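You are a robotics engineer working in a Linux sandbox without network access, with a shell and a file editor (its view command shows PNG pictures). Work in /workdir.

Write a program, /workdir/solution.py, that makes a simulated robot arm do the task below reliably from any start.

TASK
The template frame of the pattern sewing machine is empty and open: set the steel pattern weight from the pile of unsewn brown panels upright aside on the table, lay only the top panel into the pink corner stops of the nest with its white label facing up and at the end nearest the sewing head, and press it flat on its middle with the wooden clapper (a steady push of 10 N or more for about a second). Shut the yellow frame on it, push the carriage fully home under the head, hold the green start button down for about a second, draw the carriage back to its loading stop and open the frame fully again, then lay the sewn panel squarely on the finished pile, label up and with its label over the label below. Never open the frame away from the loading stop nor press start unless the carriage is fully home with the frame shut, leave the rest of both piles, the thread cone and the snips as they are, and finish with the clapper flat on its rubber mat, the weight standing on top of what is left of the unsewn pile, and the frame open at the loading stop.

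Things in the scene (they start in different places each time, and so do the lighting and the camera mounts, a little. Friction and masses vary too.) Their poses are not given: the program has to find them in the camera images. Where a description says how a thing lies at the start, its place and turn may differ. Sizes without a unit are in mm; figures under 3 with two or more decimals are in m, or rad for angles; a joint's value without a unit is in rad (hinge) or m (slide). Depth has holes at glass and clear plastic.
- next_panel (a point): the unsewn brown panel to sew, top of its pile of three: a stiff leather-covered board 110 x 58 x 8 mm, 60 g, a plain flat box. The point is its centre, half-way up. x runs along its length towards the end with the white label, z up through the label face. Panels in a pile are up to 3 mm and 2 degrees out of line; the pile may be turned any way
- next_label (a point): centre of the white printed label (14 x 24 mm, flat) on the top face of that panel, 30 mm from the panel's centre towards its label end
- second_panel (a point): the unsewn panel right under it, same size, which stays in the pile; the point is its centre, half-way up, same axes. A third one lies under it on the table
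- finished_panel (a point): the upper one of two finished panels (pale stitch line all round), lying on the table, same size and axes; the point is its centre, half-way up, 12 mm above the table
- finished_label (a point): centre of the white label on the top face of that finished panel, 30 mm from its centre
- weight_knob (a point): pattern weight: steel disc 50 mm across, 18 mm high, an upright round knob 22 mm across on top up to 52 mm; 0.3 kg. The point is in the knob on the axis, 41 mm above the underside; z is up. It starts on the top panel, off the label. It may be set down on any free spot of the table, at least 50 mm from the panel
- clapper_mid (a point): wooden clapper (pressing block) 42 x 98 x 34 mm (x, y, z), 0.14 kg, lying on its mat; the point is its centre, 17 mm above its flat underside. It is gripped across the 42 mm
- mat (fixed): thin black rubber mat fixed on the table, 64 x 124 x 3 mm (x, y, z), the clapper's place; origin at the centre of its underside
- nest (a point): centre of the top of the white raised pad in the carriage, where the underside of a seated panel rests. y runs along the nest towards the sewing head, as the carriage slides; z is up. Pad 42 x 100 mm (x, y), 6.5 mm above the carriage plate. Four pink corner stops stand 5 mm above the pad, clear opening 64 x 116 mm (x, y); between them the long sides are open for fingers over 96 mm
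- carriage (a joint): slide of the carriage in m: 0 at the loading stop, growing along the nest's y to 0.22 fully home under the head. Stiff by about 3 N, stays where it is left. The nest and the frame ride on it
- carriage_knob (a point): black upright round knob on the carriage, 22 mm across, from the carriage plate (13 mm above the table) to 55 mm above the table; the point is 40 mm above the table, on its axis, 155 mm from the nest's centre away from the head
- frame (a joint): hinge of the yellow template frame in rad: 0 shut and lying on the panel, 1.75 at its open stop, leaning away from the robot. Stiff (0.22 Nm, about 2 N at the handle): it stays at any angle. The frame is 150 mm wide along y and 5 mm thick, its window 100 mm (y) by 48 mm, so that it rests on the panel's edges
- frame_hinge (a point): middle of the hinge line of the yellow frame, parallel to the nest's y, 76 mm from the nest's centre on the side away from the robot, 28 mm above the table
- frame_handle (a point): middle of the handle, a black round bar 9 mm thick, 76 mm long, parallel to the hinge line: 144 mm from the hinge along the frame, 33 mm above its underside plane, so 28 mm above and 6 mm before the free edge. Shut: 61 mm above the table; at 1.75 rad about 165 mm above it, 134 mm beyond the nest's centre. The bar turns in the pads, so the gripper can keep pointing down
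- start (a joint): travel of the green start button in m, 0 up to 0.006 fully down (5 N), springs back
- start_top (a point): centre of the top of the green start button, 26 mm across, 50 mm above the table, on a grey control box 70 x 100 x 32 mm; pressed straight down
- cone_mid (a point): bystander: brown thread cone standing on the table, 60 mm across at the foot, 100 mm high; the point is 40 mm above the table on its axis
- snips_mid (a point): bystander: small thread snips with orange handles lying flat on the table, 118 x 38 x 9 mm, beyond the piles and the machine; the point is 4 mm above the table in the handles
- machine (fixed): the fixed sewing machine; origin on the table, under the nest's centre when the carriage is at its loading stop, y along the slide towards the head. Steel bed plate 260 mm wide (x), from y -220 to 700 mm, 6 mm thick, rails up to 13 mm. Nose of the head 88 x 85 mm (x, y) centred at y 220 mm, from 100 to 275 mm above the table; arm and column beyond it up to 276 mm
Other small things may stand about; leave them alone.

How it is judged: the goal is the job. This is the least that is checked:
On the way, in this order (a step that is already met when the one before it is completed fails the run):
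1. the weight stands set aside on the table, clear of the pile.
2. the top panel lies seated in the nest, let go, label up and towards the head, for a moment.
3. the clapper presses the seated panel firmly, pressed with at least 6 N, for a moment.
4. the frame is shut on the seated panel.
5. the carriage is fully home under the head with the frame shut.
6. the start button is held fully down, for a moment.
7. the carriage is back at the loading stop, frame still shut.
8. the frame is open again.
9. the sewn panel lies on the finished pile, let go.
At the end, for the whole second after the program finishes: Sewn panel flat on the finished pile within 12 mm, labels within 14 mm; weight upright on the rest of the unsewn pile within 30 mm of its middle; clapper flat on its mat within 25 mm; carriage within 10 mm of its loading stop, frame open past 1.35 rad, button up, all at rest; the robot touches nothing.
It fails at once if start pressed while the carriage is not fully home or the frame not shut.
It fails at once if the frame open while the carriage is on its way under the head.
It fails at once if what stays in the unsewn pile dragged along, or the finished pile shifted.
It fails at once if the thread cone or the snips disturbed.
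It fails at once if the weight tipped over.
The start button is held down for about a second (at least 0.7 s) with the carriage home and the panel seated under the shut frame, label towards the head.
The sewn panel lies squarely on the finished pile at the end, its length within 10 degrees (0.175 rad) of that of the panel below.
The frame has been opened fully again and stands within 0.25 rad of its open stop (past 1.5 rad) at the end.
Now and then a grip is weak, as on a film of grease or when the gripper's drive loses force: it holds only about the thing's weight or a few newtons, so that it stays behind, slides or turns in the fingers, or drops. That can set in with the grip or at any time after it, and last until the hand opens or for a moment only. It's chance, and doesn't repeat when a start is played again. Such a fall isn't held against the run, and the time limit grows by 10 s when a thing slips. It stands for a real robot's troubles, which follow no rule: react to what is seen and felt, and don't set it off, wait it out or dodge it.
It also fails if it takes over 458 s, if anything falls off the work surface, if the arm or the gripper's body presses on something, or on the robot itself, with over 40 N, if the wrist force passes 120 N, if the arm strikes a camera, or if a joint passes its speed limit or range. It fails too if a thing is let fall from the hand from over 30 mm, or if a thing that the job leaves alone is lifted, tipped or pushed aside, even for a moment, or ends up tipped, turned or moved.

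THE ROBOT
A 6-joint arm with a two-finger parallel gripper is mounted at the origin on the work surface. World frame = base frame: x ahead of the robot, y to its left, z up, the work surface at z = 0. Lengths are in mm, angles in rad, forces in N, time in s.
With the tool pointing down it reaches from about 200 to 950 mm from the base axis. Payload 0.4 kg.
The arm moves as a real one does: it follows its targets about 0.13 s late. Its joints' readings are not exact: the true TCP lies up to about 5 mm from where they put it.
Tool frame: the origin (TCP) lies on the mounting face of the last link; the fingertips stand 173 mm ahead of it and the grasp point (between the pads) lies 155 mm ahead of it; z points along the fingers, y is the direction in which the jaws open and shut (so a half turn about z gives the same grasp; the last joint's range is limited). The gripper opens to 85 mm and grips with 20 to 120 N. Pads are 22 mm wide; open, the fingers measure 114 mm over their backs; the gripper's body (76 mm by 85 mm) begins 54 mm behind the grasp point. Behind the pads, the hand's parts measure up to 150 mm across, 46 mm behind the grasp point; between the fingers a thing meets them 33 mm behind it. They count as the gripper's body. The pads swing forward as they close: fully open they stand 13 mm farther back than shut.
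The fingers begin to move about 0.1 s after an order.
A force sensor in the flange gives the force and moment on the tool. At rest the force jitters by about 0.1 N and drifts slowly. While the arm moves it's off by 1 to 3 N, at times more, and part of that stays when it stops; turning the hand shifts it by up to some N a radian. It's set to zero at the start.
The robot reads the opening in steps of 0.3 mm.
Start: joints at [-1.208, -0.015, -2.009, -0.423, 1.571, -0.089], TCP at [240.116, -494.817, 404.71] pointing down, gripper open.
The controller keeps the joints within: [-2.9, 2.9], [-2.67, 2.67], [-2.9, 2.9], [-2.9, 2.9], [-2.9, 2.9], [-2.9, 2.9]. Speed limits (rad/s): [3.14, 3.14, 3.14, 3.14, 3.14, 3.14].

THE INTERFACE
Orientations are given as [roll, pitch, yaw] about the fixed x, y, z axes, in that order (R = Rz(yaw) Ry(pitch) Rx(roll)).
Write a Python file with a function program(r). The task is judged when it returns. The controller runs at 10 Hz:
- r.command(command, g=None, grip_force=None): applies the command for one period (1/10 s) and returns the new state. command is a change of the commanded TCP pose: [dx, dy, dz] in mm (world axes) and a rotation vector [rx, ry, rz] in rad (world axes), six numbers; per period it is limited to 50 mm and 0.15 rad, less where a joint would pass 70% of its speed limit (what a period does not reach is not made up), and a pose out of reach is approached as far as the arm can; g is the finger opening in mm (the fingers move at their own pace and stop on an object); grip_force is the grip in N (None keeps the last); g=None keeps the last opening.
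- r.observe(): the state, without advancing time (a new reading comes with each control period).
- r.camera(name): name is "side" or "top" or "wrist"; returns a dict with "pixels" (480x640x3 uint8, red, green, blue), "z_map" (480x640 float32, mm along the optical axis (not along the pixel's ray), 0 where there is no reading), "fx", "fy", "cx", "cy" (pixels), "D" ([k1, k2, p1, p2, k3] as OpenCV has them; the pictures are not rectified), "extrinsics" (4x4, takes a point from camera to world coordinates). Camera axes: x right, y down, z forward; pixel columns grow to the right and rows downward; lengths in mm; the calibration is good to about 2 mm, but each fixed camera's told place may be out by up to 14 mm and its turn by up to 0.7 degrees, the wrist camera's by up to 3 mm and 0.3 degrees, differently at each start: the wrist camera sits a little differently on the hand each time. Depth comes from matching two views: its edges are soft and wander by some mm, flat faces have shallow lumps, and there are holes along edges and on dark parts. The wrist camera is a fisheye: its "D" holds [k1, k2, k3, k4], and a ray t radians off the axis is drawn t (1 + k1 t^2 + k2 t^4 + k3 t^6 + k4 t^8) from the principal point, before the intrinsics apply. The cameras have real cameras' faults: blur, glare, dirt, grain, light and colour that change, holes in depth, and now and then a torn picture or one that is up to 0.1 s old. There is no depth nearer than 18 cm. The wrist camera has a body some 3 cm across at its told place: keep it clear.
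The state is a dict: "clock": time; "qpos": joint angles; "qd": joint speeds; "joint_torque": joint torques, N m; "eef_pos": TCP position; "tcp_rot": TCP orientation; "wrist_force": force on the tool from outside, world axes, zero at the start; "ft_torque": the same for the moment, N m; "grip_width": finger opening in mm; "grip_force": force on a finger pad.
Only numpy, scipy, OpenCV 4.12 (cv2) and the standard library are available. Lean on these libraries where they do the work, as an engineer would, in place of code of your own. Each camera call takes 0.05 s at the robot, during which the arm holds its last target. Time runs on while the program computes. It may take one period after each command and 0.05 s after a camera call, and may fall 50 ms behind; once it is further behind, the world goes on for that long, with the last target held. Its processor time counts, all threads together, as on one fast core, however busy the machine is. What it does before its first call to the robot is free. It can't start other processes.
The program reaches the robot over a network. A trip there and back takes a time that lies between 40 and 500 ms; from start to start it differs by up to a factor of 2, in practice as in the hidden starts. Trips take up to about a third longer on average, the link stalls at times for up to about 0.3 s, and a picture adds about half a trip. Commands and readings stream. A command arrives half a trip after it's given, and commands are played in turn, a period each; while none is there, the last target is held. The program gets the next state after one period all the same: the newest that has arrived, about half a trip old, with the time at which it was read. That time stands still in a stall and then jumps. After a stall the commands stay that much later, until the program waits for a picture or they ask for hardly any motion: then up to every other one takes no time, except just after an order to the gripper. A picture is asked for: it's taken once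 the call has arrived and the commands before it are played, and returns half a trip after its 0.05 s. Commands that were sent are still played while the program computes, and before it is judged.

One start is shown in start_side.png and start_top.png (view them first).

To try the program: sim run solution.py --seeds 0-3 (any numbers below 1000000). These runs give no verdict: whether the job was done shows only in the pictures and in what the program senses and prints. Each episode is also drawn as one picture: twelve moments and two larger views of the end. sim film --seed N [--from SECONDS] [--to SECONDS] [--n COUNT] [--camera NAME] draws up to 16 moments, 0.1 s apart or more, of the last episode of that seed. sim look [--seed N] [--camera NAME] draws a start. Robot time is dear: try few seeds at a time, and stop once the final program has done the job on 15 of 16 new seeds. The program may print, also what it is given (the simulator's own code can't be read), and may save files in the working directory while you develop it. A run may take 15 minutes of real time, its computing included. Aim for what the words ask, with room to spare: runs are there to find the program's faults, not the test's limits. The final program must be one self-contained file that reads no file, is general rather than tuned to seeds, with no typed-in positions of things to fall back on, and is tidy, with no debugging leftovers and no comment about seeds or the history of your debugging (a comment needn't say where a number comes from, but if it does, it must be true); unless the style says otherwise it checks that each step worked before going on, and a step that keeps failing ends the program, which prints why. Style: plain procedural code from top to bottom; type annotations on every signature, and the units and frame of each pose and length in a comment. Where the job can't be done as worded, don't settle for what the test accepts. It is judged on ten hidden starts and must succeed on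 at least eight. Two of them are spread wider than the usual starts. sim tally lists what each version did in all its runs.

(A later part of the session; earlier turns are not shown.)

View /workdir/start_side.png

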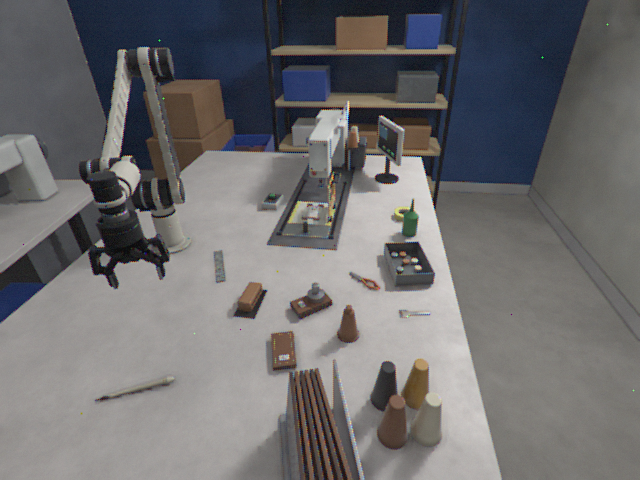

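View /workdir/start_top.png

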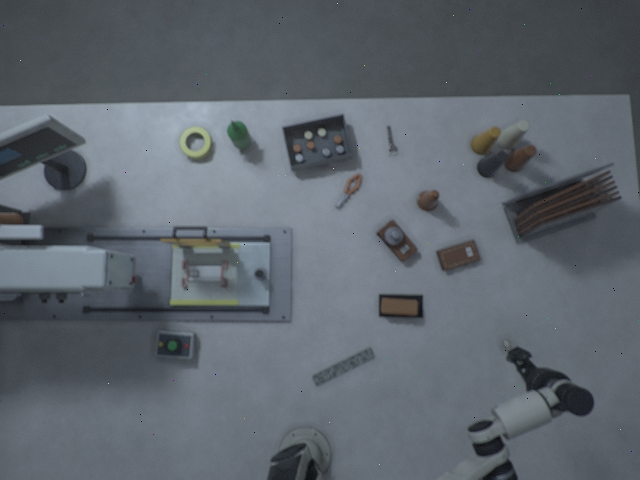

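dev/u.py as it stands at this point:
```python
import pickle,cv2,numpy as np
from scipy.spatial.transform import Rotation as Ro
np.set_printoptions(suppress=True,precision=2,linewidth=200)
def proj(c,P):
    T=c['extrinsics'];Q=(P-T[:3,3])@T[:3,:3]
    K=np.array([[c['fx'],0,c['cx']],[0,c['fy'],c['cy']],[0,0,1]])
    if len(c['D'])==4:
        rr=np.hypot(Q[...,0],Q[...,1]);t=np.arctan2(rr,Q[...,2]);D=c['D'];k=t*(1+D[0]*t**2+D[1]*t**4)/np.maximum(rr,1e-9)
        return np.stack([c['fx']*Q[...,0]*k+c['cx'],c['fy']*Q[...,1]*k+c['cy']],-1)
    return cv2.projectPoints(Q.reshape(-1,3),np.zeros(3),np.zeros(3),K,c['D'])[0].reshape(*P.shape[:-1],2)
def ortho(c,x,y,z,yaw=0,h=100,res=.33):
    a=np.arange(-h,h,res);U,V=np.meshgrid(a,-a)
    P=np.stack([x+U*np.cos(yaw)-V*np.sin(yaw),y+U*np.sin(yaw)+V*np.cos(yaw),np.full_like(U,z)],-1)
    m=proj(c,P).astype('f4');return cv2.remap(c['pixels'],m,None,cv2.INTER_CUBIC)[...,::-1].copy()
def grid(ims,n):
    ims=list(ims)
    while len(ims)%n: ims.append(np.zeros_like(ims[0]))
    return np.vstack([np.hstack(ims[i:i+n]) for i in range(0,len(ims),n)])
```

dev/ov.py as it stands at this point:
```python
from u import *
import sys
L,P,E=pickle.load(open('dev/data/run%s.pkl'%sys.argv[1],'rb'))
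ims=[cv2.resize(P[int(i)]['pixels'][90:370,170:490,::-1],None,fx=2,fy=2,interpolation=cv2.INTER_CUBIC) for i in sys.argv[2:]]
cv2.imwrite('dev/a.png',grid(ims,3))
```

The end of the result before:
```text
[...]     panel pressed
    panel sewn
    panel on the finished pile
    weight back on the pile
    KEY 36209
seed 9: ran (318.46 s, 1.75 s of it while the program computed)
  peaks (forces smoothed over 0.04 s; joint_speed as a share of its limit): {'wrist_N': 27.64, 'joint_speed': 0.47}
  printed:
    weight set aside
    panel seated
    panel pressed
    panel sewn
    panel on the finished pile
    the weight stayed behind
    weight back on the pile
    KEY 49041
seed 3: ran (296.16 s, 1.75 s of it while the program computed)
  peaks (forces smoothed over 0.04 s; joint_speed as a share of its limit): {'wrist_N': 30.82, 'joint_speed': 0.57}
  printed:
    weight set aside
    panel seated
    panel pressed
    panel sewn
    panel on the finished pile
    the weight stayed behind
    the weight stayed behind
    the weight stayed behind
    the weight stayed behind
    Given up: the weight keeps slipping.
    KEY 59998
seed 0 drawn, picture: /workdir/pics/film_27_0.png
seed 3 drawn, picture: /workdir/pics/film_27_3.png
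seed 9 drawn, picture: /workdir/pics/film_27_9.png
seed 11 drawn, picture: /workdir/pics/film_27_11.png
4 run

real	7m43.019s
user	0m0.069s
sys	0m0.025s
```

```bash
cd /workdir; cat dev/data/run0.txt; echo; tail -32 dev/data/run3.txt; echo; tail -22 dev/data/run9.txt; echo; cat dev/data/run11.txt | grep -v "feel"
cat > dev/ov2.py <<'E'
from u import *
import sys
ims=[];D={}
for a in sys.argv[1:]:
    s,i=a.split(':')
    if s not in D: D[s]=pickle.load(open('dev/data/run%s.pkl'%s,'rb'))[1]
    im=cv2.resize(D[s][int(i)]['pixels'][110:330,210:450,::-1],None,fx=2,fy=2,interpolation=cv2.INTER_CUBIC);cv2.putText(im,a,(5,20),0,.7,(0,0,255),2);ims.append(im)
cv2.imwrite('dev/a.png',grid(ims,4))
E
python3 dev/ov2.py 0:7 0:8 0:9 0:10 3:-7 3:-6 3:-5 3:-4 9:-5 9:-4 9:-3 9:-2
```

View /workdir/dev/a.png

```text
   7.2-  12.3 p0     feel([ 0.  0. -1.],0.000,15.000,2.500) -> [ 556.02 -205.8   170.66] dFz7 dF10 w0.0
   3.0-  12.6 p0   touch([ 556. -206.    0.],-0.261,6) -> -2.338 dFz13 dF21 w0.0
  15.2-  15.2 p1     fit([ 644.31 -172.33   13.66    0.41],26,0.150) -> ([ 627.51 -170.53   13.66    0.45], 0.591)
  15.2-  15.2 p1     fit([ 644.31 -172.33   13.66    3.55],26,0.150) -> ([ 627.51 -170.13   13.66    3.58], 1.000)
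  17.1-  17.1 p2     fit([ 627.51 -170.13   13.66    3.58],14.000,0.150) -> ([ 627.31 -170.13   13.66    3.58], 1.000)
  17.1-  17.1 p2     fit([ 627.51 -170.13   13.66    6.72],14.000,0.150) -> ([ 627.11 -170.53   13.66    6.72], 0.591)
  12.7-  17.1 p2   locate(panel,[ 644.31 -172.33   13.66    0.41],26) -> [ 627.31 -170.13   13.66    3.58] dFz14 dF20 w84.9
  18.3-  18.3 p3   fit([ 627.31 -170.13   13.66    3.58],10,0) -> ([ 627.11 -169.73   13.66    3.58], 1.000)
  20.2-  20.2 p4   fit([ 627.31 -170.13   13.66    3.58],10,0) -> ([ 627.31 -169.53   13.66    3.58], 1.000)
  23.9-  23.9 p5   fit([ 627.31 -170.13   13.66    3.58],10,0) -> ([ 631.11 -166.13   13.66    3.58], 1.000)
  30.1-  30.1 p6   fit([ 627.31 -170.13   13.66    3.58],10,0) -> ([ 632.11 -171.33   13.66    3.58], 1.000)
   3.0-  30.1 p6 calibrate([ 644.31 -172.33   16.      0.41]) -> [ 630.12 -169.03   13.66    3.58] dFz14 dF22 w84.9 mount[-1.182 -2.321 -0.65   0.001 -0.    -0.001]
  34.8-  34.8 p7   fit([ 482.27 -359.84   73.66    1.54],14.000,0.000) -> ([ 486.27 -357.24   73.66    1.54], 0.918)
  30.1-  34.8 p7 locate(weight,[ 482.27 -359.84   73.66    1.54]) -> [ 486.27 -357.24   73.66    1.54] dFz2 dF14 w84.9
  36.4-  39.2 p7   feel([ 0.  0. -1.],11.000,0,6) -> None dFz1 dF2 w42.0
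  34.8-  42.3 p7 take(weight,[ 486.27 -357.24   73.66    1.54],-0.553) -> True dFz4 dF4 w20.9
  42.3-  44.3 p7 carry(weight,[ 603.81 -368.7    49.66    0.  ],-0.524) -> None dFz5 dF3 w20.9
  44.8-  51.3 p7     feel([ 0.  0. -1.],26.000,7,5.500) -> [ 604.04 -368.85  197.8 ] dFz5 dF8 w20.9
  44.3-  51.3 p7   lower(weight,49.662) -> -0.008 dFz5 dF9 w20.9
  54.1-  54.1 p8   fit([ 603.81 -368.7    49.66    0.  ],14,0.000) -> ([ 611.01 -373.3    49.66    0.  ], 0.645)
  56.0-  56.0 p9     fit([ 603.81 -368.7    49.66    0.  ],30,0.000) -> ([ 610.41 -381.3    49.66    0.  ], 0.627)
  57.2-  57.2 p10     fit([ 603.81 -368.7    49.66    0.  ],50,0.000) -> ([ 610.21 -382.1    49.66    0.  ], 0.664)
  58.5-  58.5 p11     fit([ 603.81 -368.7    49.66    0.  ],70,0.000) -> ([ 610.01 -381.7    49.66    0.  ], 0.645)
  59.7-  59.7 p12     fit([ 603.81 -368.7    49.66    0.  ],70,0.000) -> ([ 610.21 -382.1    49.66    0.  ], 0.655)

 217.3- 238.7 p20 swing_frame(1.750) -> None dFz17 dF27 w24.1
 240.8- 240.8 p21   fit([524.11 168.4   25.2    1.59],14.000,0.150) -> ([524.11 167.4   25.2    1.6 ], 0.968)
 240.8- 240.8 p21   fit([524.11 168.4   25.2    4.73],14.000,0.150) -> ([523.11 167.4   25.2    4.76], 0.565)
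 238.8- 240.8 p21 locate(panel,[524.11 168.4   25.2    1.59]) -> [524.11 167.4   25.2    1.6 ] dFz1 dF2 w70.0
 242.1- 244.6 p21   feel([ 0.  0. -1.],8.600,0,6) -> None dFz1 dF3 w70.0
 240.8- 247.0 p21 take(panel,[524.11 167.4   25.2    1.6 ],-1.546) -> True dFz6 dF7 w56.3
 247.0- 251.2 p21 carry(panel,[ 562.59 -128.01   21.67    0.11],-3.036) -> None dFz3 dF4 w56.3
 252.6- 252.6 p22   fit_held_panel([ 562.59 -128.01   71.      0.11]) -> (-0.500, -0.005, 0.780)
 253.1- 256.9 p22     feel([ 0.  0. -1.],6.877,7,4.000) -> [ 562.78 -128.06  185.21] dFz5 dF6 w56.3
 252.6- 256.9 p22   lower(panel,21.673,0.277) -> 0.533 dFz5 dF6 w56.3
 259.6- 259.6 p23   fit([ 562.59 -128.01   21.67    0.11],14,0.150) -> ([ 562.39 -128.61   21.67    0.11], 0.909)
 259.6- 259.6 p23   fit([ 562.59 -128.01   21.67    3.25],14,0.150) -> ([ 559.99 -128.81   21.67    3.24], 0.565)
 251.2- 259.6 p23 put_down(panel,[ 562.59 -128.01   21.67    0.11],5,0.080) -> [ 562.39 -128.61   21.67    0.11] dFz8 dF9 w70.0
 263.9- 263.9 p24   fit([ 521.74 -457.65   49.67    0.  ],14.000,0.000) -> ([ 511.54 -470.45   49.67    0.  ], 0.836)
 265.5- 265.5 p25   fit([ 511.54 -470.45   49.67    0.  ],14.000,0.000) -> ([ 512.54 -470.85   49.67    0.  ], 0.818)
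 259.6- 265.5 p25 locate(weight,[ 521.74 -457.65   49.67    0.  ]) -> [ 512.54 -470.85   49.67    0.  ] dFz2 dF7 w70.0
 267.1- 269.6 p25   feel([ 0.  0. -1.],11.000,0,6) -> [ 512.3  -471.85  220.38] dFz11 dF11 w42.0
 265.5- 269.6 p25 take(weight,[ 512.54 -470.85   49.67    0.  ],-0.524) -> False dFz11 dF12 w42.0
 272.4- 272.4 p26   fit([ 512.54 -470.85   49.67    0.  ],14.000,0.000) -> ([ 512.74 -470.05   49.67    0.  ], 0.818)
 270.4- 272.4 p26 locate(weight,[ 512.54 -470.85   49.67    0.  ]) -> [ 512.74 -470.05   49.67    0.  ] dFz2 dF3 w42.0
 274.1- 276.7 p26   feel([ 0.  0. -1.],11.000,0,6) -> [ 512.76 -470.94  220.28] dFz11 dF11 w42.0
 272.4- 276.7 p26 take(weight,[ 512.74 -470.05   49.67    0.  ],-0.524) -> False dFz11 dF12 w42.0
 279.6- 279.6 p27   fit([ 512.74 -470.05   49.67    0.  ],14.000,0.000) -> ([ 513.34 -470.25   49.67    0.  ], 0.845)
 277.6- 279.6 p27 locate(weight,[ 512.74 -470.05   49.67    0.  ]) -> [ 513.34 -470.25   49.67    0.  ] dFz2 dF3 w42.0
 281.2- 283.7 p27   feel([ 0.  0. -1.],11.000,0,6) -> [ 513.03 -471.13  220.32] dFz10 dF8 w42.0
 279.6- 283.7 p27 take(weight,[ 513.34 -470.25   49.67    0.  ],-0.524) -> False dFz10 dF10 w42.0
 286.7- 286.7 p28   fit([ 513.34 -470.25   49.67    0.  ],14.000,0.000) -> ([ 513.14 -470.65   49.67    0.  ], 0.845)
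 284.6- 286.7 p28 locate(weight,[ 513.34 -470.25   49.67    0.  ]) -> [ 513.14 -470.65   49.67    0.  ] dFz2 dF3 w42.0
 288.3- 290.7 p28   feel([ 0.  0. -1.],11.000,0,6) -> [ 512.89 -471.62  220.35] dFz8 dF8 w42.0
 286.7- 290.7 p28 take(weight,[ 513.14 -470.65   49.67    0.  ],-0.524) -> False dFz8 dF9 w42.0
 293.7- 293.7 p29   fit([ 513.14 -470.65   49.67    0.  ],14.000,0.000) -> ([ 513.74 -470.25   49.67    0.  ], 0.800)
 291.7- 293.7 p29 locate(weight,[ 513.14 -470.65   49.67    0.  ]) -> [ 513.74 -470.25   49.67    0.  ] dFz2 dF2 w42.0

 271.8- 276.4 p23 carry(panel,[ 623.99 -180.77   21.47    3.48],0.335) -> None dFz3 dF6 w56.3
 277.6- 277.6 p24   fit_held_panel([ 623.99 -180.77   71.      3.48]) -> (0.000, 0.000, 0.812)
 278.2- 281.7 p24     feel([ 0.  0. -1.],6.600,7,4.000) -> [ 624.12 -180.95  185.35] dFz7 dF7 w56.3
 277.6- 281.7 p24   lower(panel,21.473,0.000) -> 0.875 dFz7 dF7 w56.3
 284.5- 284.5 p25   fit([ 623.99 -180.77   21.47    3.48],14,0.150) -> ([ 624.19 -180.57   21.47    3.48], 1.000)
 284.5- 284.5 p25   fit([ 623.99 -180.77   21.47    6.62],14,0.150) -> ([ 625.39 -180.17   21.47    6.62], 0.591)
 276.4- 284.5 p25 put_down(panel,[ 623.99 -180.77   21.47    3.48],5,0.080) -> [ 624.19 -180.57   21.47    3.48] dFz8 dF9 w70.0
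 287.2- 287.2 p26   fit([ 461.31 -366.94   49.47    0.  ],14.000,0.000) -> ([ 464.71 -379.94   49.47    0.  ], 0.745)
 288.4- 288.4 p27   fit([ 461.31 -366.94   49.47    0.  ],34.000,0.000) -> ([ 464.31 -380.14   49.47    0.  ], 0.736)
 290.0- 290.0 p28   fit([ 464.31 -380.14   49.47    0.  ],14.000,0.000) -> ([ 464.51 -382.34   49.47    0.  ], 0.773)
 284.5- 290.0 p28 locate(weight,[ 461.31 -366.94   49.47    0.  ]) -> [ 464.51 -382.34   49.47    0.  ] dFz1 dF4 w70.0
 291.6- 294.0 p28   feel([ 0.  0. -1.],11.000,0,6) -> [ 464.36 -383.36  219.88] dFz10 dF11 w42.0
 290.0- 294.0 p28 take(weight,[ 464.51 -382.34   49.47    0.  ],-0.524) -> False dFz10 dF10 w42.0
 296.8- 296.8 p29   fit([ 464.51 -382.34   49.47    0.  ],14.000,0.000) -> ([ 465.11 -380.94   49.47    0.  ], 0.809)
 294.9- 296.8 p29 locate(weight,[ 464.51 -382.34   49.47    0.  ]) -> [ 465.11 -380.94   49.47    0.  ] dFz1 dF2 w42.0
 298.4- 301.0 p29   feel([ 0.  0. -1.],11.000,0,6) -> None dFz2 dF2 w42.0
 296.8- 304.2 p29 take(weight,[ 465.11 -380.94   49.47    0.  ],-0.524) -> True dFz5 dF5 w20.9
 304.2- 306.4 p29 carry(weight,[ 511.76 -475.82   65.41    0.43],-0.614) -> None dFz5 dF2 w20.9
 307.0- 313.6 p29     feel([ 0.  0. -1.],26.000,7,5.500) -> [ 511.92 -476.07  213.58] dFz4 dF8 w20.9
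 306.4- 313.6 p29   lower(weight,65.408) -> 0.026 dFz4 dF8 w20.9
 316.2- 316.2 p30   fit([ 511.76 -475.82   65.41    0.43],14,0.000) -> ([ 504.96 -471.42   65.41    0.43], 0.964)
 306.4- 316.2 p30 put_down(weight,[ 511.76 -475.82   65.41    0.43],10,3.142) -> [ 504.96 -471.42   65.41    0.43] dFz6 dF10 w42.0

   3.0-  11.7 p0   touch([ 452. -456.    0.],-0.748,6) -> -2.373 dFz10 dF12 w-0.0
  14.2-  14.2 p1     fit([ 518.17 -480.57   13.63    1.52],26,0.150) -> ([ 519.77 -477.97   13.63    1.52], 0.995)
  14.2-  14.2 p1     fit([ 518.17 -480.57   13.63    4.66],26,0.150) -> ([ 520.17 -477.97   13.63    4.67], 0.586)
  11.8-  14.2 p1   locate(panel,[ 518.17 -480.57   13.63    1.52],26) -> [ 519.77 -477.97   13.63    1.52] dFz10 dF14 w84.9
  15.5-  15.5 p2   fit([ 519.77 -477.97   13.63    1.52],10,0) -> ([ 519.77 -477.97   13.63    1.52], 1.000)
  17.4-  17.4 p3   fit([ 519.77 -477.97   13.63    1.52],10,0) -> ([ 520.17 -477.57   13.63    1.52], 1.000)
  21.1-  21.1 p4   fit([ 519.77 -477.97   13.63    1.52],10,0) -> ([ 525.97 -475.57   13.63    1.52], 1.000)
  27.4-  27.4 p5   fit([ 519.77 -477.97   13.63    1.52],10,0) -> ([ 524.77 -481.57   13.63    1.52], 1.000)
   3.0-  27.4 p5 calibrate([ 518.17 -480.57   16.      1.52]) -> [ 523.58 -478.29   13.63    1.52] dFz10 dF13 w84.9 mount[-1.806 -2.539 -1.388  0.001 -0.001 -0.001]
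  31.0-  31.0 p6   fit([ 613.44 -275.41   73.63    1.02],14.000,0.000) -> ([ 609.44 -273.01   73.63    1.02], 0.955)
  27.4-  31.0 p6 locate(weight,[ 613.44 -275.41   73.63    1.02]) -> [ 609.44 -273.01   73.63    1.02] dFz1 dF4 w84.9
  31.0-  38.5 p6 take(weight,[ 609.44 -273.01   73.63    1.02],-0.552) -> True dFz3 dF4 w20.9
  38.5-  40.3 p6 carry(weight,[ 529.41 -187.72   49.63    0.  ],-0.524) -> None dFz3 dF3 w20.9
  40.3-  47.3 p6   lower(weight,49.627) -> 0.286 dFz7 dF10 w20.9
  50.0-  50.0 p7   fit([ 529.41 -187.72   49.63    0.  ],14,0.000) -> ([ 545.61 -186.32   49.63    0.  ], 0.673)
  51.9-  51.9 p8     fit([ 529.41 -187.72   49.63    0.  ],30,0.000) -> ([ 530.81 -188.52   49.63    0.  ], 0.873)
  50.0-  51.9 p8   locate(weight,[ 529.41 -187.72   49.63    0.  ],30,0.400) -> [ 530.81 -188.52   49.63    0.  ] dFz1 dF3 w42.0
  40.3-  51.9 p8 put_down(weight,[ 529.41 -187.72   49.63    0.  ],15,3.142) -> [ 530.81 -188.52   49.63    0.  ] dFz8 dF11 w42.0
  57.9-  57.9 p10   fit([463.41 284.28  -2.37  -0.1 ],24,0.096) -> ([461.01 282.08  -2.37  -0.1 ], 0.850)
  57.9-  57.9 p10   fit_slide([461.01 282.08  -2.37  -0.1 ],-70,8) -> (-29.500, 0.887)
  59.7-  59.7 p11   fit_frame([461.01 282.08  -2.37  -0.1 ]) -> (1.586, 0.425)
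  59.7-  65.6 p11   touch([461.01 282.08  17.13],-1.670,5) -> 17.158 dFz10 dF10 w0.0
  67.5-  67.5 p12   fit([461.01 282.08  -2.34  -0.1 ],6,0.024) -> ([462.01 283.08  -2.34  -0.1 ], 0.852)
  67.5-  67.5 p12   fit_slide([462.01 283.08  -2.34  -0.1 ],-70,8) -> (-30.000, 0.857)
  51.9-  67.5 p12 measure_machine() -> None dFz10 dF12 w70.0
  72.5-  72.5 p13   fit([ 603.95 -291.97   21.63    1.02],14.000,0.150) -> ([ 602.15 -289.17   21.63    1.01], 0.591)
  72.5-  72.5 p13   fit([ 603.95 -291.97   21.63    4.16],14.000,0.150) -> ([ 601.95 -289.37   21.63    4.15], 1.000)
  67.5-  72.5 p13 locate(panel,[ 603.95 -291.97   21.63    1.02]) -> [ 601.95 -289.37   21.63    4.15] dFz2 dF4 w70.0
  72.5-  78.9 p13 touch([ 601.95 -289.37   21.63    4.15],1.009,4) -> 21.458 dFz8 dF8 w0.0
  78.9-  84.5 p13 take(panel,[ 601.95 -289.37   21.46    4.15],1.009) -> True dFz8 dF10 w56.3
  84.5-  90.0 p13 carry(panel,[462.01 283.08  25.16   1.47],-1.668) -> None dFz2 dF7 w56.3
  91.2-  91.2 p14   fit_held_panel([462.01 283.08  76.8    1.47]) -> (-0.250, 0.025, 0.747)
  91.2-  95.1 p14   lower(panel,25.158,1.381) -> 0.860 dFz6 dF6 w56.3
  97.8-  97.8 p15   fit([462.01 283.08  25.16   1.47],14,0.150) -> ([462.41 282.08  25.16   1.47], 0.839)
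  97.8-  97.8 p15   fit([462.01 283.08  25.16   4.61],14,0.150) -> ([462.81 280.48  25.16   4.61], 0.430)
  90.0-  97.8 p15 put_down(panel,[462.01 283.08  25.16   1.47],3.600,0.060) -> [462.41 282.08  25.16   1.47] dFz9 dF9 w70.0
 102.2- 102.2 p16   fit([ 413.41 -293.72   34.63    1.57],14.000,0.150) -> ([ 412.01 -290.52   34.63    1.65], 1.000)
  97.8- 102.2 p16 locate(clapper,[ 413.41 -293.72   34.63    1.57]) -> [ 412.01 -290.52   34.63    1.65] dFz2 dF12 w70.0
 102.2- 109.9 p16   take(clapper,[ 412.01 -290.52   34.63    1.65],-1.487) -> True dFz6 dF5 w41.4
 109.9- 114.4 p16   carry(clapper,[462.41 282.08  59.16   1.47],-1.668) -> None dFz3 dF4 w41.4
 114.7- 121.1 p16   lower(clapper,59.158) -> 0.234 dFz7 dF8 w41.4
 102.2- 126.2 p16 press_panel([ 412.01 -290.52   34.63    1.65],[462.41 282.08  25.16   1.47]) -> None dFz14 dF14 w41.4
 126.2- 130.5 p16 carry(clapper,[ 412.01 -290.52   34.63    1.65],-1.487) -> None dFz2 dF3 w41.4
 130.5- 137.1 p16   lower(clapper,34.627) -> 0.252 dFz8 dF11 w41.4
 139.8- 139.8 p17   fit([ 412.01 -290.52   34.63    1.65],14,0.150) -> ([ 412.61 -293.52   34.63    1.66], 1.000)
 130.5- 139.8 p17 put_down(clapper,[ 412.01 -290.52   34.63    1.65],8,0.200) -> [ 412.61 -293.52   34.63    1.66] dFz14 dF17 w56.9
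 145.1- 145.1 p18 fit_frame([462.01 283.08  -2.34  -0.1 ]) -> (1.578, 0.410)
 150.7- 162.4 p18   swing_held_frame(0.000) -> True dFz15 dF17 w8.0
 166.6- 166.6 p19   fit_frame([462.01 283.08  -2.34  -0.1 ]) -> (0.000, 0.705)
 145.1- 166.6 p19 swing_frame(0.000) -> None dFz16 dF19 w24.1
 166.6- 181.5 p19 slide_carriage(220.000) -> None dFz23 dF28 w42.0
 185.1- 185.1 p20   fit([287.41 378.28  47.66   0.  ],26,0) -> ([291.21 365.28  47.66   0.  ], 1.000)
 181.5- 192.4 p20 press_start([287.41 378.28  47.63   0.  ]) -> None dFz22 dF30 w0.0
 192.4- 206.5 p20 slide_carriage(0.000) -> None dFz7 dF20 w42.0
 214.6- 223.6 p20   swing_held_frame(1.750) -> True dFz13 dF21 w8.0
 227.5- 227.5 p21   fit_frame([459.1  253.28  -2.34  -0.1 ]) -> (1.746, 0.817)
 206.5- 227.5 p21 swing_frame(1.750) -> None dFz18 dF28 w24.1
 229.5- 229.5 p22   fit([459.1  253.28  25.16   1.47],14.000,0.150) -> ([459.3  251.08  25.16   1.49], 0.909)
 229.5- 229.5 p22   fit([459.1  253.28  25.16   4.61],14.000,0.150) -> ([459.3  249.68  25.16   4.63], 0.522)
 227.6- 229.5 p22 locate(panel,[459.1  253.28  25.16   1.47]) -> [459.3  251.08  25.16   1.49] dFz2 dF2 w70.0
 229.5- 235.7 p22 take(panel,[459.3  251.08  25.16   1.49],-1.652) -> True dFz7 dF6 w56.3
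 235.7- 240.9 p22 carry(panel,[ 523.58 -478.29   21.63    1.52],-1.626) -> None dFz3 dF3 w56.3
 242.2- 242.2 p23   fit_held_panel([ 523.58 -478.29   76.8     1.52]) -> (0.250, 0.020, 0.763)
 242.2- 246.5 p23   lower(panel,21.627,1.105) -> 0.126 dFz7 dF8 w56.3
 249.2- 249.2 p24   fit([ 523.58 -478.29   21.63    1.52],14,0.150) -> ([ 523.98 -478.09   21.63    1.51], 0.968)
 249.2- 249.2 p24   fit([ 523.58 -478.29   21.63    4.66],14,0.150) -> ([ 524.18 -479.09   21.63    4.65], 0.559)
 240.9- 249.2 p24 put_down(panel,[ 523.58 -478.29   21.63    1.52],5,0.080) -> [ 523.98 -478.09   21.63    1.51] dFz8 dF8 w70.0
 252.1- 252.1 p25   fit([ 530.81 -188.52   49.63    0.  ],14.000,0.000) -> ([ 539.61 -185.32   49.63    0.  ], 0.709)
 253.3- 253.3 p26   fit([ 530.81 -188.52   49.63    0.  ],34.000,0.000) -> ([ 539.41 -185.72   49.63    0.  ], 0.745)
 249.2- 253.3 p26 locate(weight,[ 530.81 -188.52   49.63    0.  ]) -> [ 539.41 -185.72   49.63    0.  ] dFz2 dF3 w70.0
 253.3- 260.7 p26 take(weight,[ 539.41 -185.72   49.63    0.  ],-0.524) -> True dFz3 dF4 w20.9
 260.7- 263.0 p26 carry(weight,[ 601.95 -289.37   65.46    4.15],-0.562) -> None dFz4 dF2 w20.9
 263.0- 269.9 p26   lower(weight,65.458) -> 0.105 dFz6 dF8 w20.9
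 272.5- 272.5 p27   fit([ 601.95 -289.37   65.46    4.15],14,0.000) -> ([ 597.55 -286.57   65.46    4.15], 0.955)
 263.0- 272.5 p27 put_down(weight,[ 601.95 -289.37   65.46    4.15],10,3.142) -> [ 597.55 -286.57   65.46    4.15] dFz7 dF9 w42.0
```

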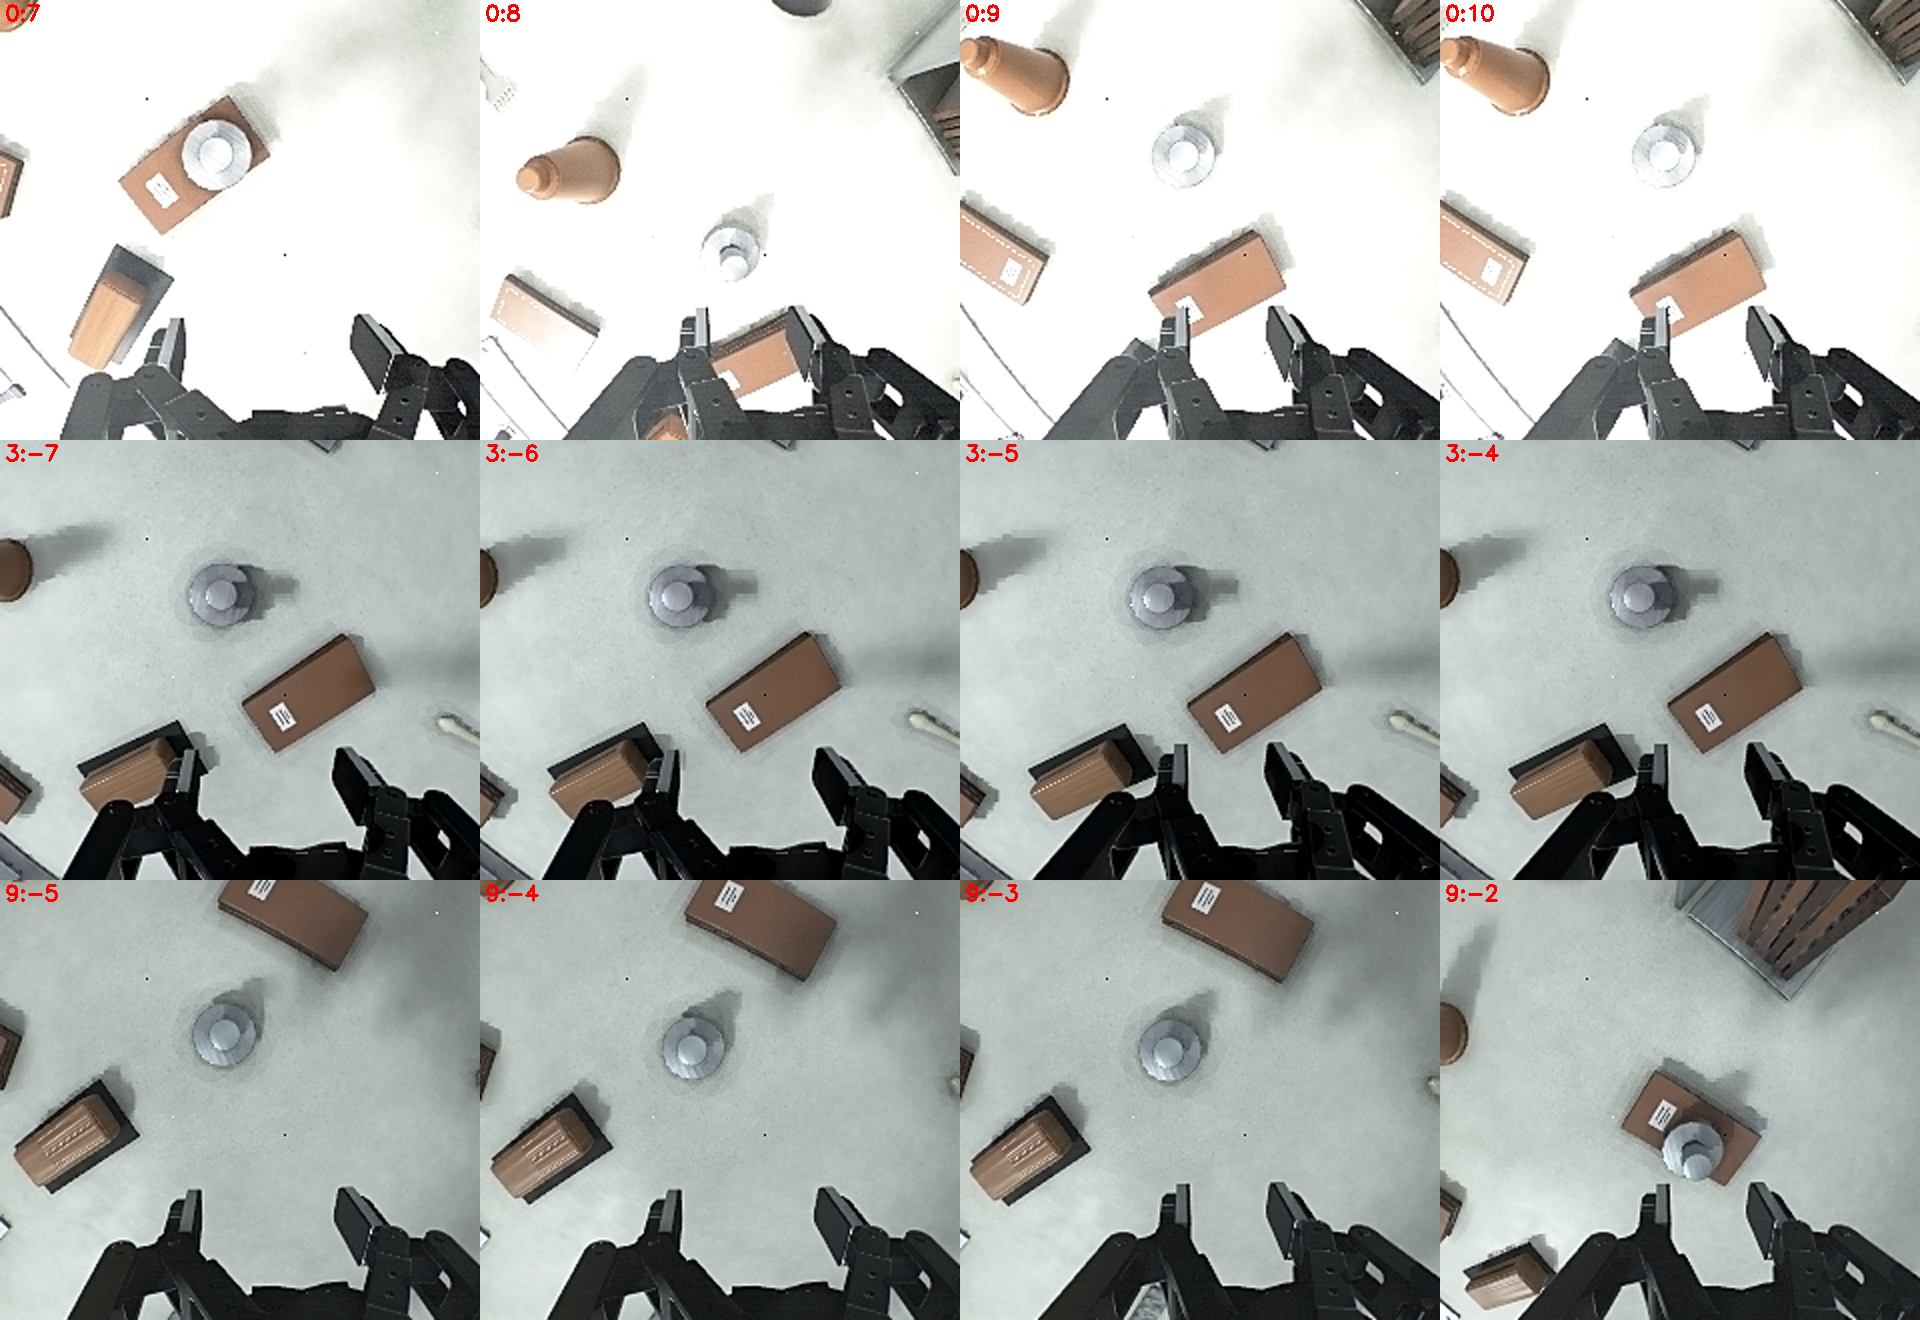

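```bash
cd /workdir; cat > dev/t2.py <<'E'
from u import *
import re,glob
exec(open('solution.py').read())
cases=[]
for sd in (0,2,3,9,11):
    L,P,E=pickle.load(open('dev/data/run%d.pkl'%sd,'rb'))
    num=lambda t:np.array([float(x) for x in re.findall(r'-?\d+\.\d*',t)])
    mt=num([e for e in E if 'mount[' in e][0].split('mount')[1])
    spot=num([e for e in E if ' carry(weight' in e][0].split('[')[1])
    first=num([e for e in E if ' locate(weight' in e][0].split('->')[1].split(']')[0])
    for e in E:
        if ' fit([' in e:
            g=num(e.split('[')[1].split(']')[0]);i=int(re.search(r' p(\d+)',e)[1])
            if abs(g[2]-spot[2])<.5: cases.append(('%d:%d'%(sd,i),remounted(P[i],mt),spot))
            if abs(g[2]-first[2])<.5: cases.append(('%d:%d*'%(sd,i),remounted(P[i],mt),first))
    ev=[e for e in E if 'fit_frame' in e]
    if len(ev)>3:
        i=int(re.search(r' p(\d+)',ev[-1])[1]);n=num(ev[-1].split('[')[1].split(']')[0])
        for j in(i,i+1):
            p=remounted(P[j],mt);m,s=fit(p,CARRIAGE[210:],n,6,.02);print(sd,m-n,fit_slide(p,BED_END[:41],m,-20,8),fit_slide(p,BED_END[41:],m,-20,8))
pickle.dump(cases,open('dev/data/wcases.pkl','wb'))
def sc(pic,truth,gap,sig,mode,sat,rad=24.5):
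    M=np.vstack([circle((0, 0, -34), rad, ANY, 80), circle((0, 0, 0), 11, ANY, 40)])
    a=np.arange(-25,25.1,1.);O=truth[:3]+np.stack(np.meshgrid(a,a,[0.]),-1).reshape(-1,3)
    px=pic['pixels'].astype('f4');px=cv2.GaussianBlur(px,(0,0),sig)/np.median(px[60:260:4,180:460:4])
    def S(off): return cv2.remap(px,proj(pic,O[:,None]+M[:,:3]+off).astype('f4'),None,1)
    N=M[:,3:6];T=N[:,[1,0,2]]*[1,-1,0]
    i,m,o=S(-gap*N),S(0),S(gap*N)
    if mode==0:d=abs(i-o).mean(2)
    if mode==1:d=(abs(i-m)+abs(m-o)).mean(2)
    if mode==2:d=(abs(i-m)+abs(m-o)).mean(2)-(abs(S(gap*T)-m)+abs(S(-gap*T)-m)).mean(2)
    if mode==3:d=abs(i+o-2*m).mean(2)
    if mode==4:d=(abs(i-m)+abs(m-o)).mean(2)-abs(S(gap*T)-S(-gap*T)).mean(2)
    v=np.tanh(d/sat).mean(1);r=np.linalg.norm(O-truth[:3],axis=1)
    return v[r<3].max(),v[r>5].max(),(O[v.argmax()]-truth[:3])[:2]
for gap,sig,mode,sat in[(1.2,.5,0,.06),(1.5,.3,1,.06),(1.5,.3,1,.12),(1.5,.3,2,.06),(1.5,.3,2,.12),(1.5,.5,2,.06),(1.5,.3,3,.06),(2.2,.5,2,.06),(1.5,.3,4,.1)]:
    R=[sc(p,t,gap,sig,mode,sat) for n,p,t in cases];mg=np.array([r[0]-r[1] for r in R]);print(gap,sig,mode,sat,'margin min %.2f med %.2f'%(mg.min(),np.median(mg)),'true min %.2f false max %.2f'%(min(r[0] for r in R),max(r[1] for r in R)),cases[mg.argmin()][0])
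for rad in(23.5,24,24.5,25,25.5):print(rad,np.mean([sc(p,t,1.5,.3,2,.1,rad)[0] for n,p,t in cases]))
for n,p,t in cases:print(n,sc(p,t,1.5,.3,2,.1))
E
python3 dev/t2.py
```

```text
2 [-0.8  2.4  0.  -0. ] (-5.0, 1.0) (-3.5, 0.8913043478260869)
2 [ 0.2   1.6   0.   -0.01] (-3.5, 1.0) (-2.5, 0.7717391304347826)
3 [-0.4  0.2  0.   0. ] (-3.0, 1.0) (-2.0, 0.8043478260869565)
3 [ 1.   -0.2   0.   -0.01] (-2.0, 1.0) (-2.0, 0.8478260869565217)
9 [-0.8 -0.4  0.   0. ] (-4.0, 1.0) (-2.5, 0.8369565217391305)
9 [-0.6  0.2  0.   0. ] (-4.0, 1.0) (-3.0, 0.8043478260869565)
11 [-1.   0.2  0.   0. ] (-1.0, 0.8536585365853658) (-0.5, 0.9021739130434783)
11 [-0.8   0.4   0.    0.01] (-1.5, 0.9512195121951219) (0.0, 0.967391304347826)
1.2 0.5 0 0.06 margin min 0.06 med 0.13 true min 0.69 false max 0.80 0:9
1.5 0.3 1 0.06 margin min 0.08 med 0.11 true min 0.80 false max 0.89 3:7
1.5 0.3 1 0.12 margin min 0.13 med 0.18 true min 0.69 false max 0.76 0:9
1.5 0.3 2 0.06 margin min 0.12 med 0.26 true min 0.60 false max 0.67 3:7
1.5 0.3 2 0.12 margin min 0.15 med 0.26 true min 0.46 false max 0.52 0:9
1.5 0.5 2 0.06 margin min 0.13 med 0.26 true min 0.60 false max 0.67 3:7
1.5 0.3 3 0.06 margin min 0.11 med 0.24 true min 0.72 false max 0.77 9:8
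2.2 0.5 2 0.06 margin min 0.11 med 0.24 true min 0.62 false max 0.73 0:10
1.5 0.3 4 0.1 margin min 0.16 med 0.28 true min 0.59 false max 0.60 0:9
23.5 0.6420965
24 0.6577104
24.5 0.676155
25 0.68086606
25.5 0.67283076
0:7* (np.float32(0.79043025), np.float32(0.4055361), array([-1., -1.]))
0:8 (np.float32(0.5410328), np.float32(0.3721967), array([ 1., -1.]))
0:9 (np.float32(0.50846326), np.float32(0.36261687), array([0., 0.]))
0:10 (np.float32(0.50911903), np.float32(0.33428186), array([0., 0.]))
0:11 (np.float32(0.51643354), np.float32(0.3283543), array([0., 1.]))
0:12 (np.float32(0.5044647), np.float32(0.34105095), array([0., 1.]))
2:7* (np.float32(0.8886083), np.float32(0.41136736), array([1., 0.]))
2:8 (np.float32(0.75750834), np.float32(0.47119224), array([ 1., -1.]))
2:25 (np.float32(0.59956145), np.float32(0.43250376), array([ 1., -1.]))
3:6* (np.float32(0.91193235), np.float32(0.43635324), array([0., 0.]))
3:7 (np.float32(0.7298682), np.float32(0.56743884), array([1., 0.]))
3:24 (np.float32(0.6595361), np.float32(0.3820104), array([0., 0.]))
3:25 (np.float32(0.66138524), np.float32(0.37213233), array([ 1., -1.]))
3:26 (np.float32(0.61436665), np.float32(0.39026704), array([0., 0.]))
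3:27 (np.float32(0.636757), np.float32(0.40221846), array([1., 0.]))
3:28 (np.float32(0.68079597), np.float32(0.40270293), array([0., 0.]))
3:29 (np.float32(0.64210254), np.float32(0.39746553), array([2., 0.]))
9:7* (np.float32(0.896334), np.float32(0.39160386), array([1., 1.]))
9:8 (np.float32(0.7896192), np.float32(0.51541865), array([1., 0.]))
9:26 (np.float32(0.72574484), np.float32(0.42637902), array([0., 0.]))
9:27 (np.float32(0.7124878), np.float32(0.4211434), array([0., 0.]))
9:28 (np.float32(0.6798604), np.float32(0.42610714), array([2., 0.]))
9:29 (np.float32(0.6751941), np.float32(0.37321773), array([ 2., -1.]))
11:6* (np.float32(0.82742685), np.float32(0.42128575), array([0., 0.]))
11:7 (np.float32(0.6628482), np.float32(0.41143432), array([ 2., -1.]))
11:8 (np.float32(0.6229397), np.float32(0.34518763), array([ 0., -1.]))
11:25 (np.float32(0.6091454), np.float32(0.3837599), array([ 0., -1.]))
11:26 (np.float32(0.57837117), np.float32(0.35985297), array([ 0., -1.]))
```

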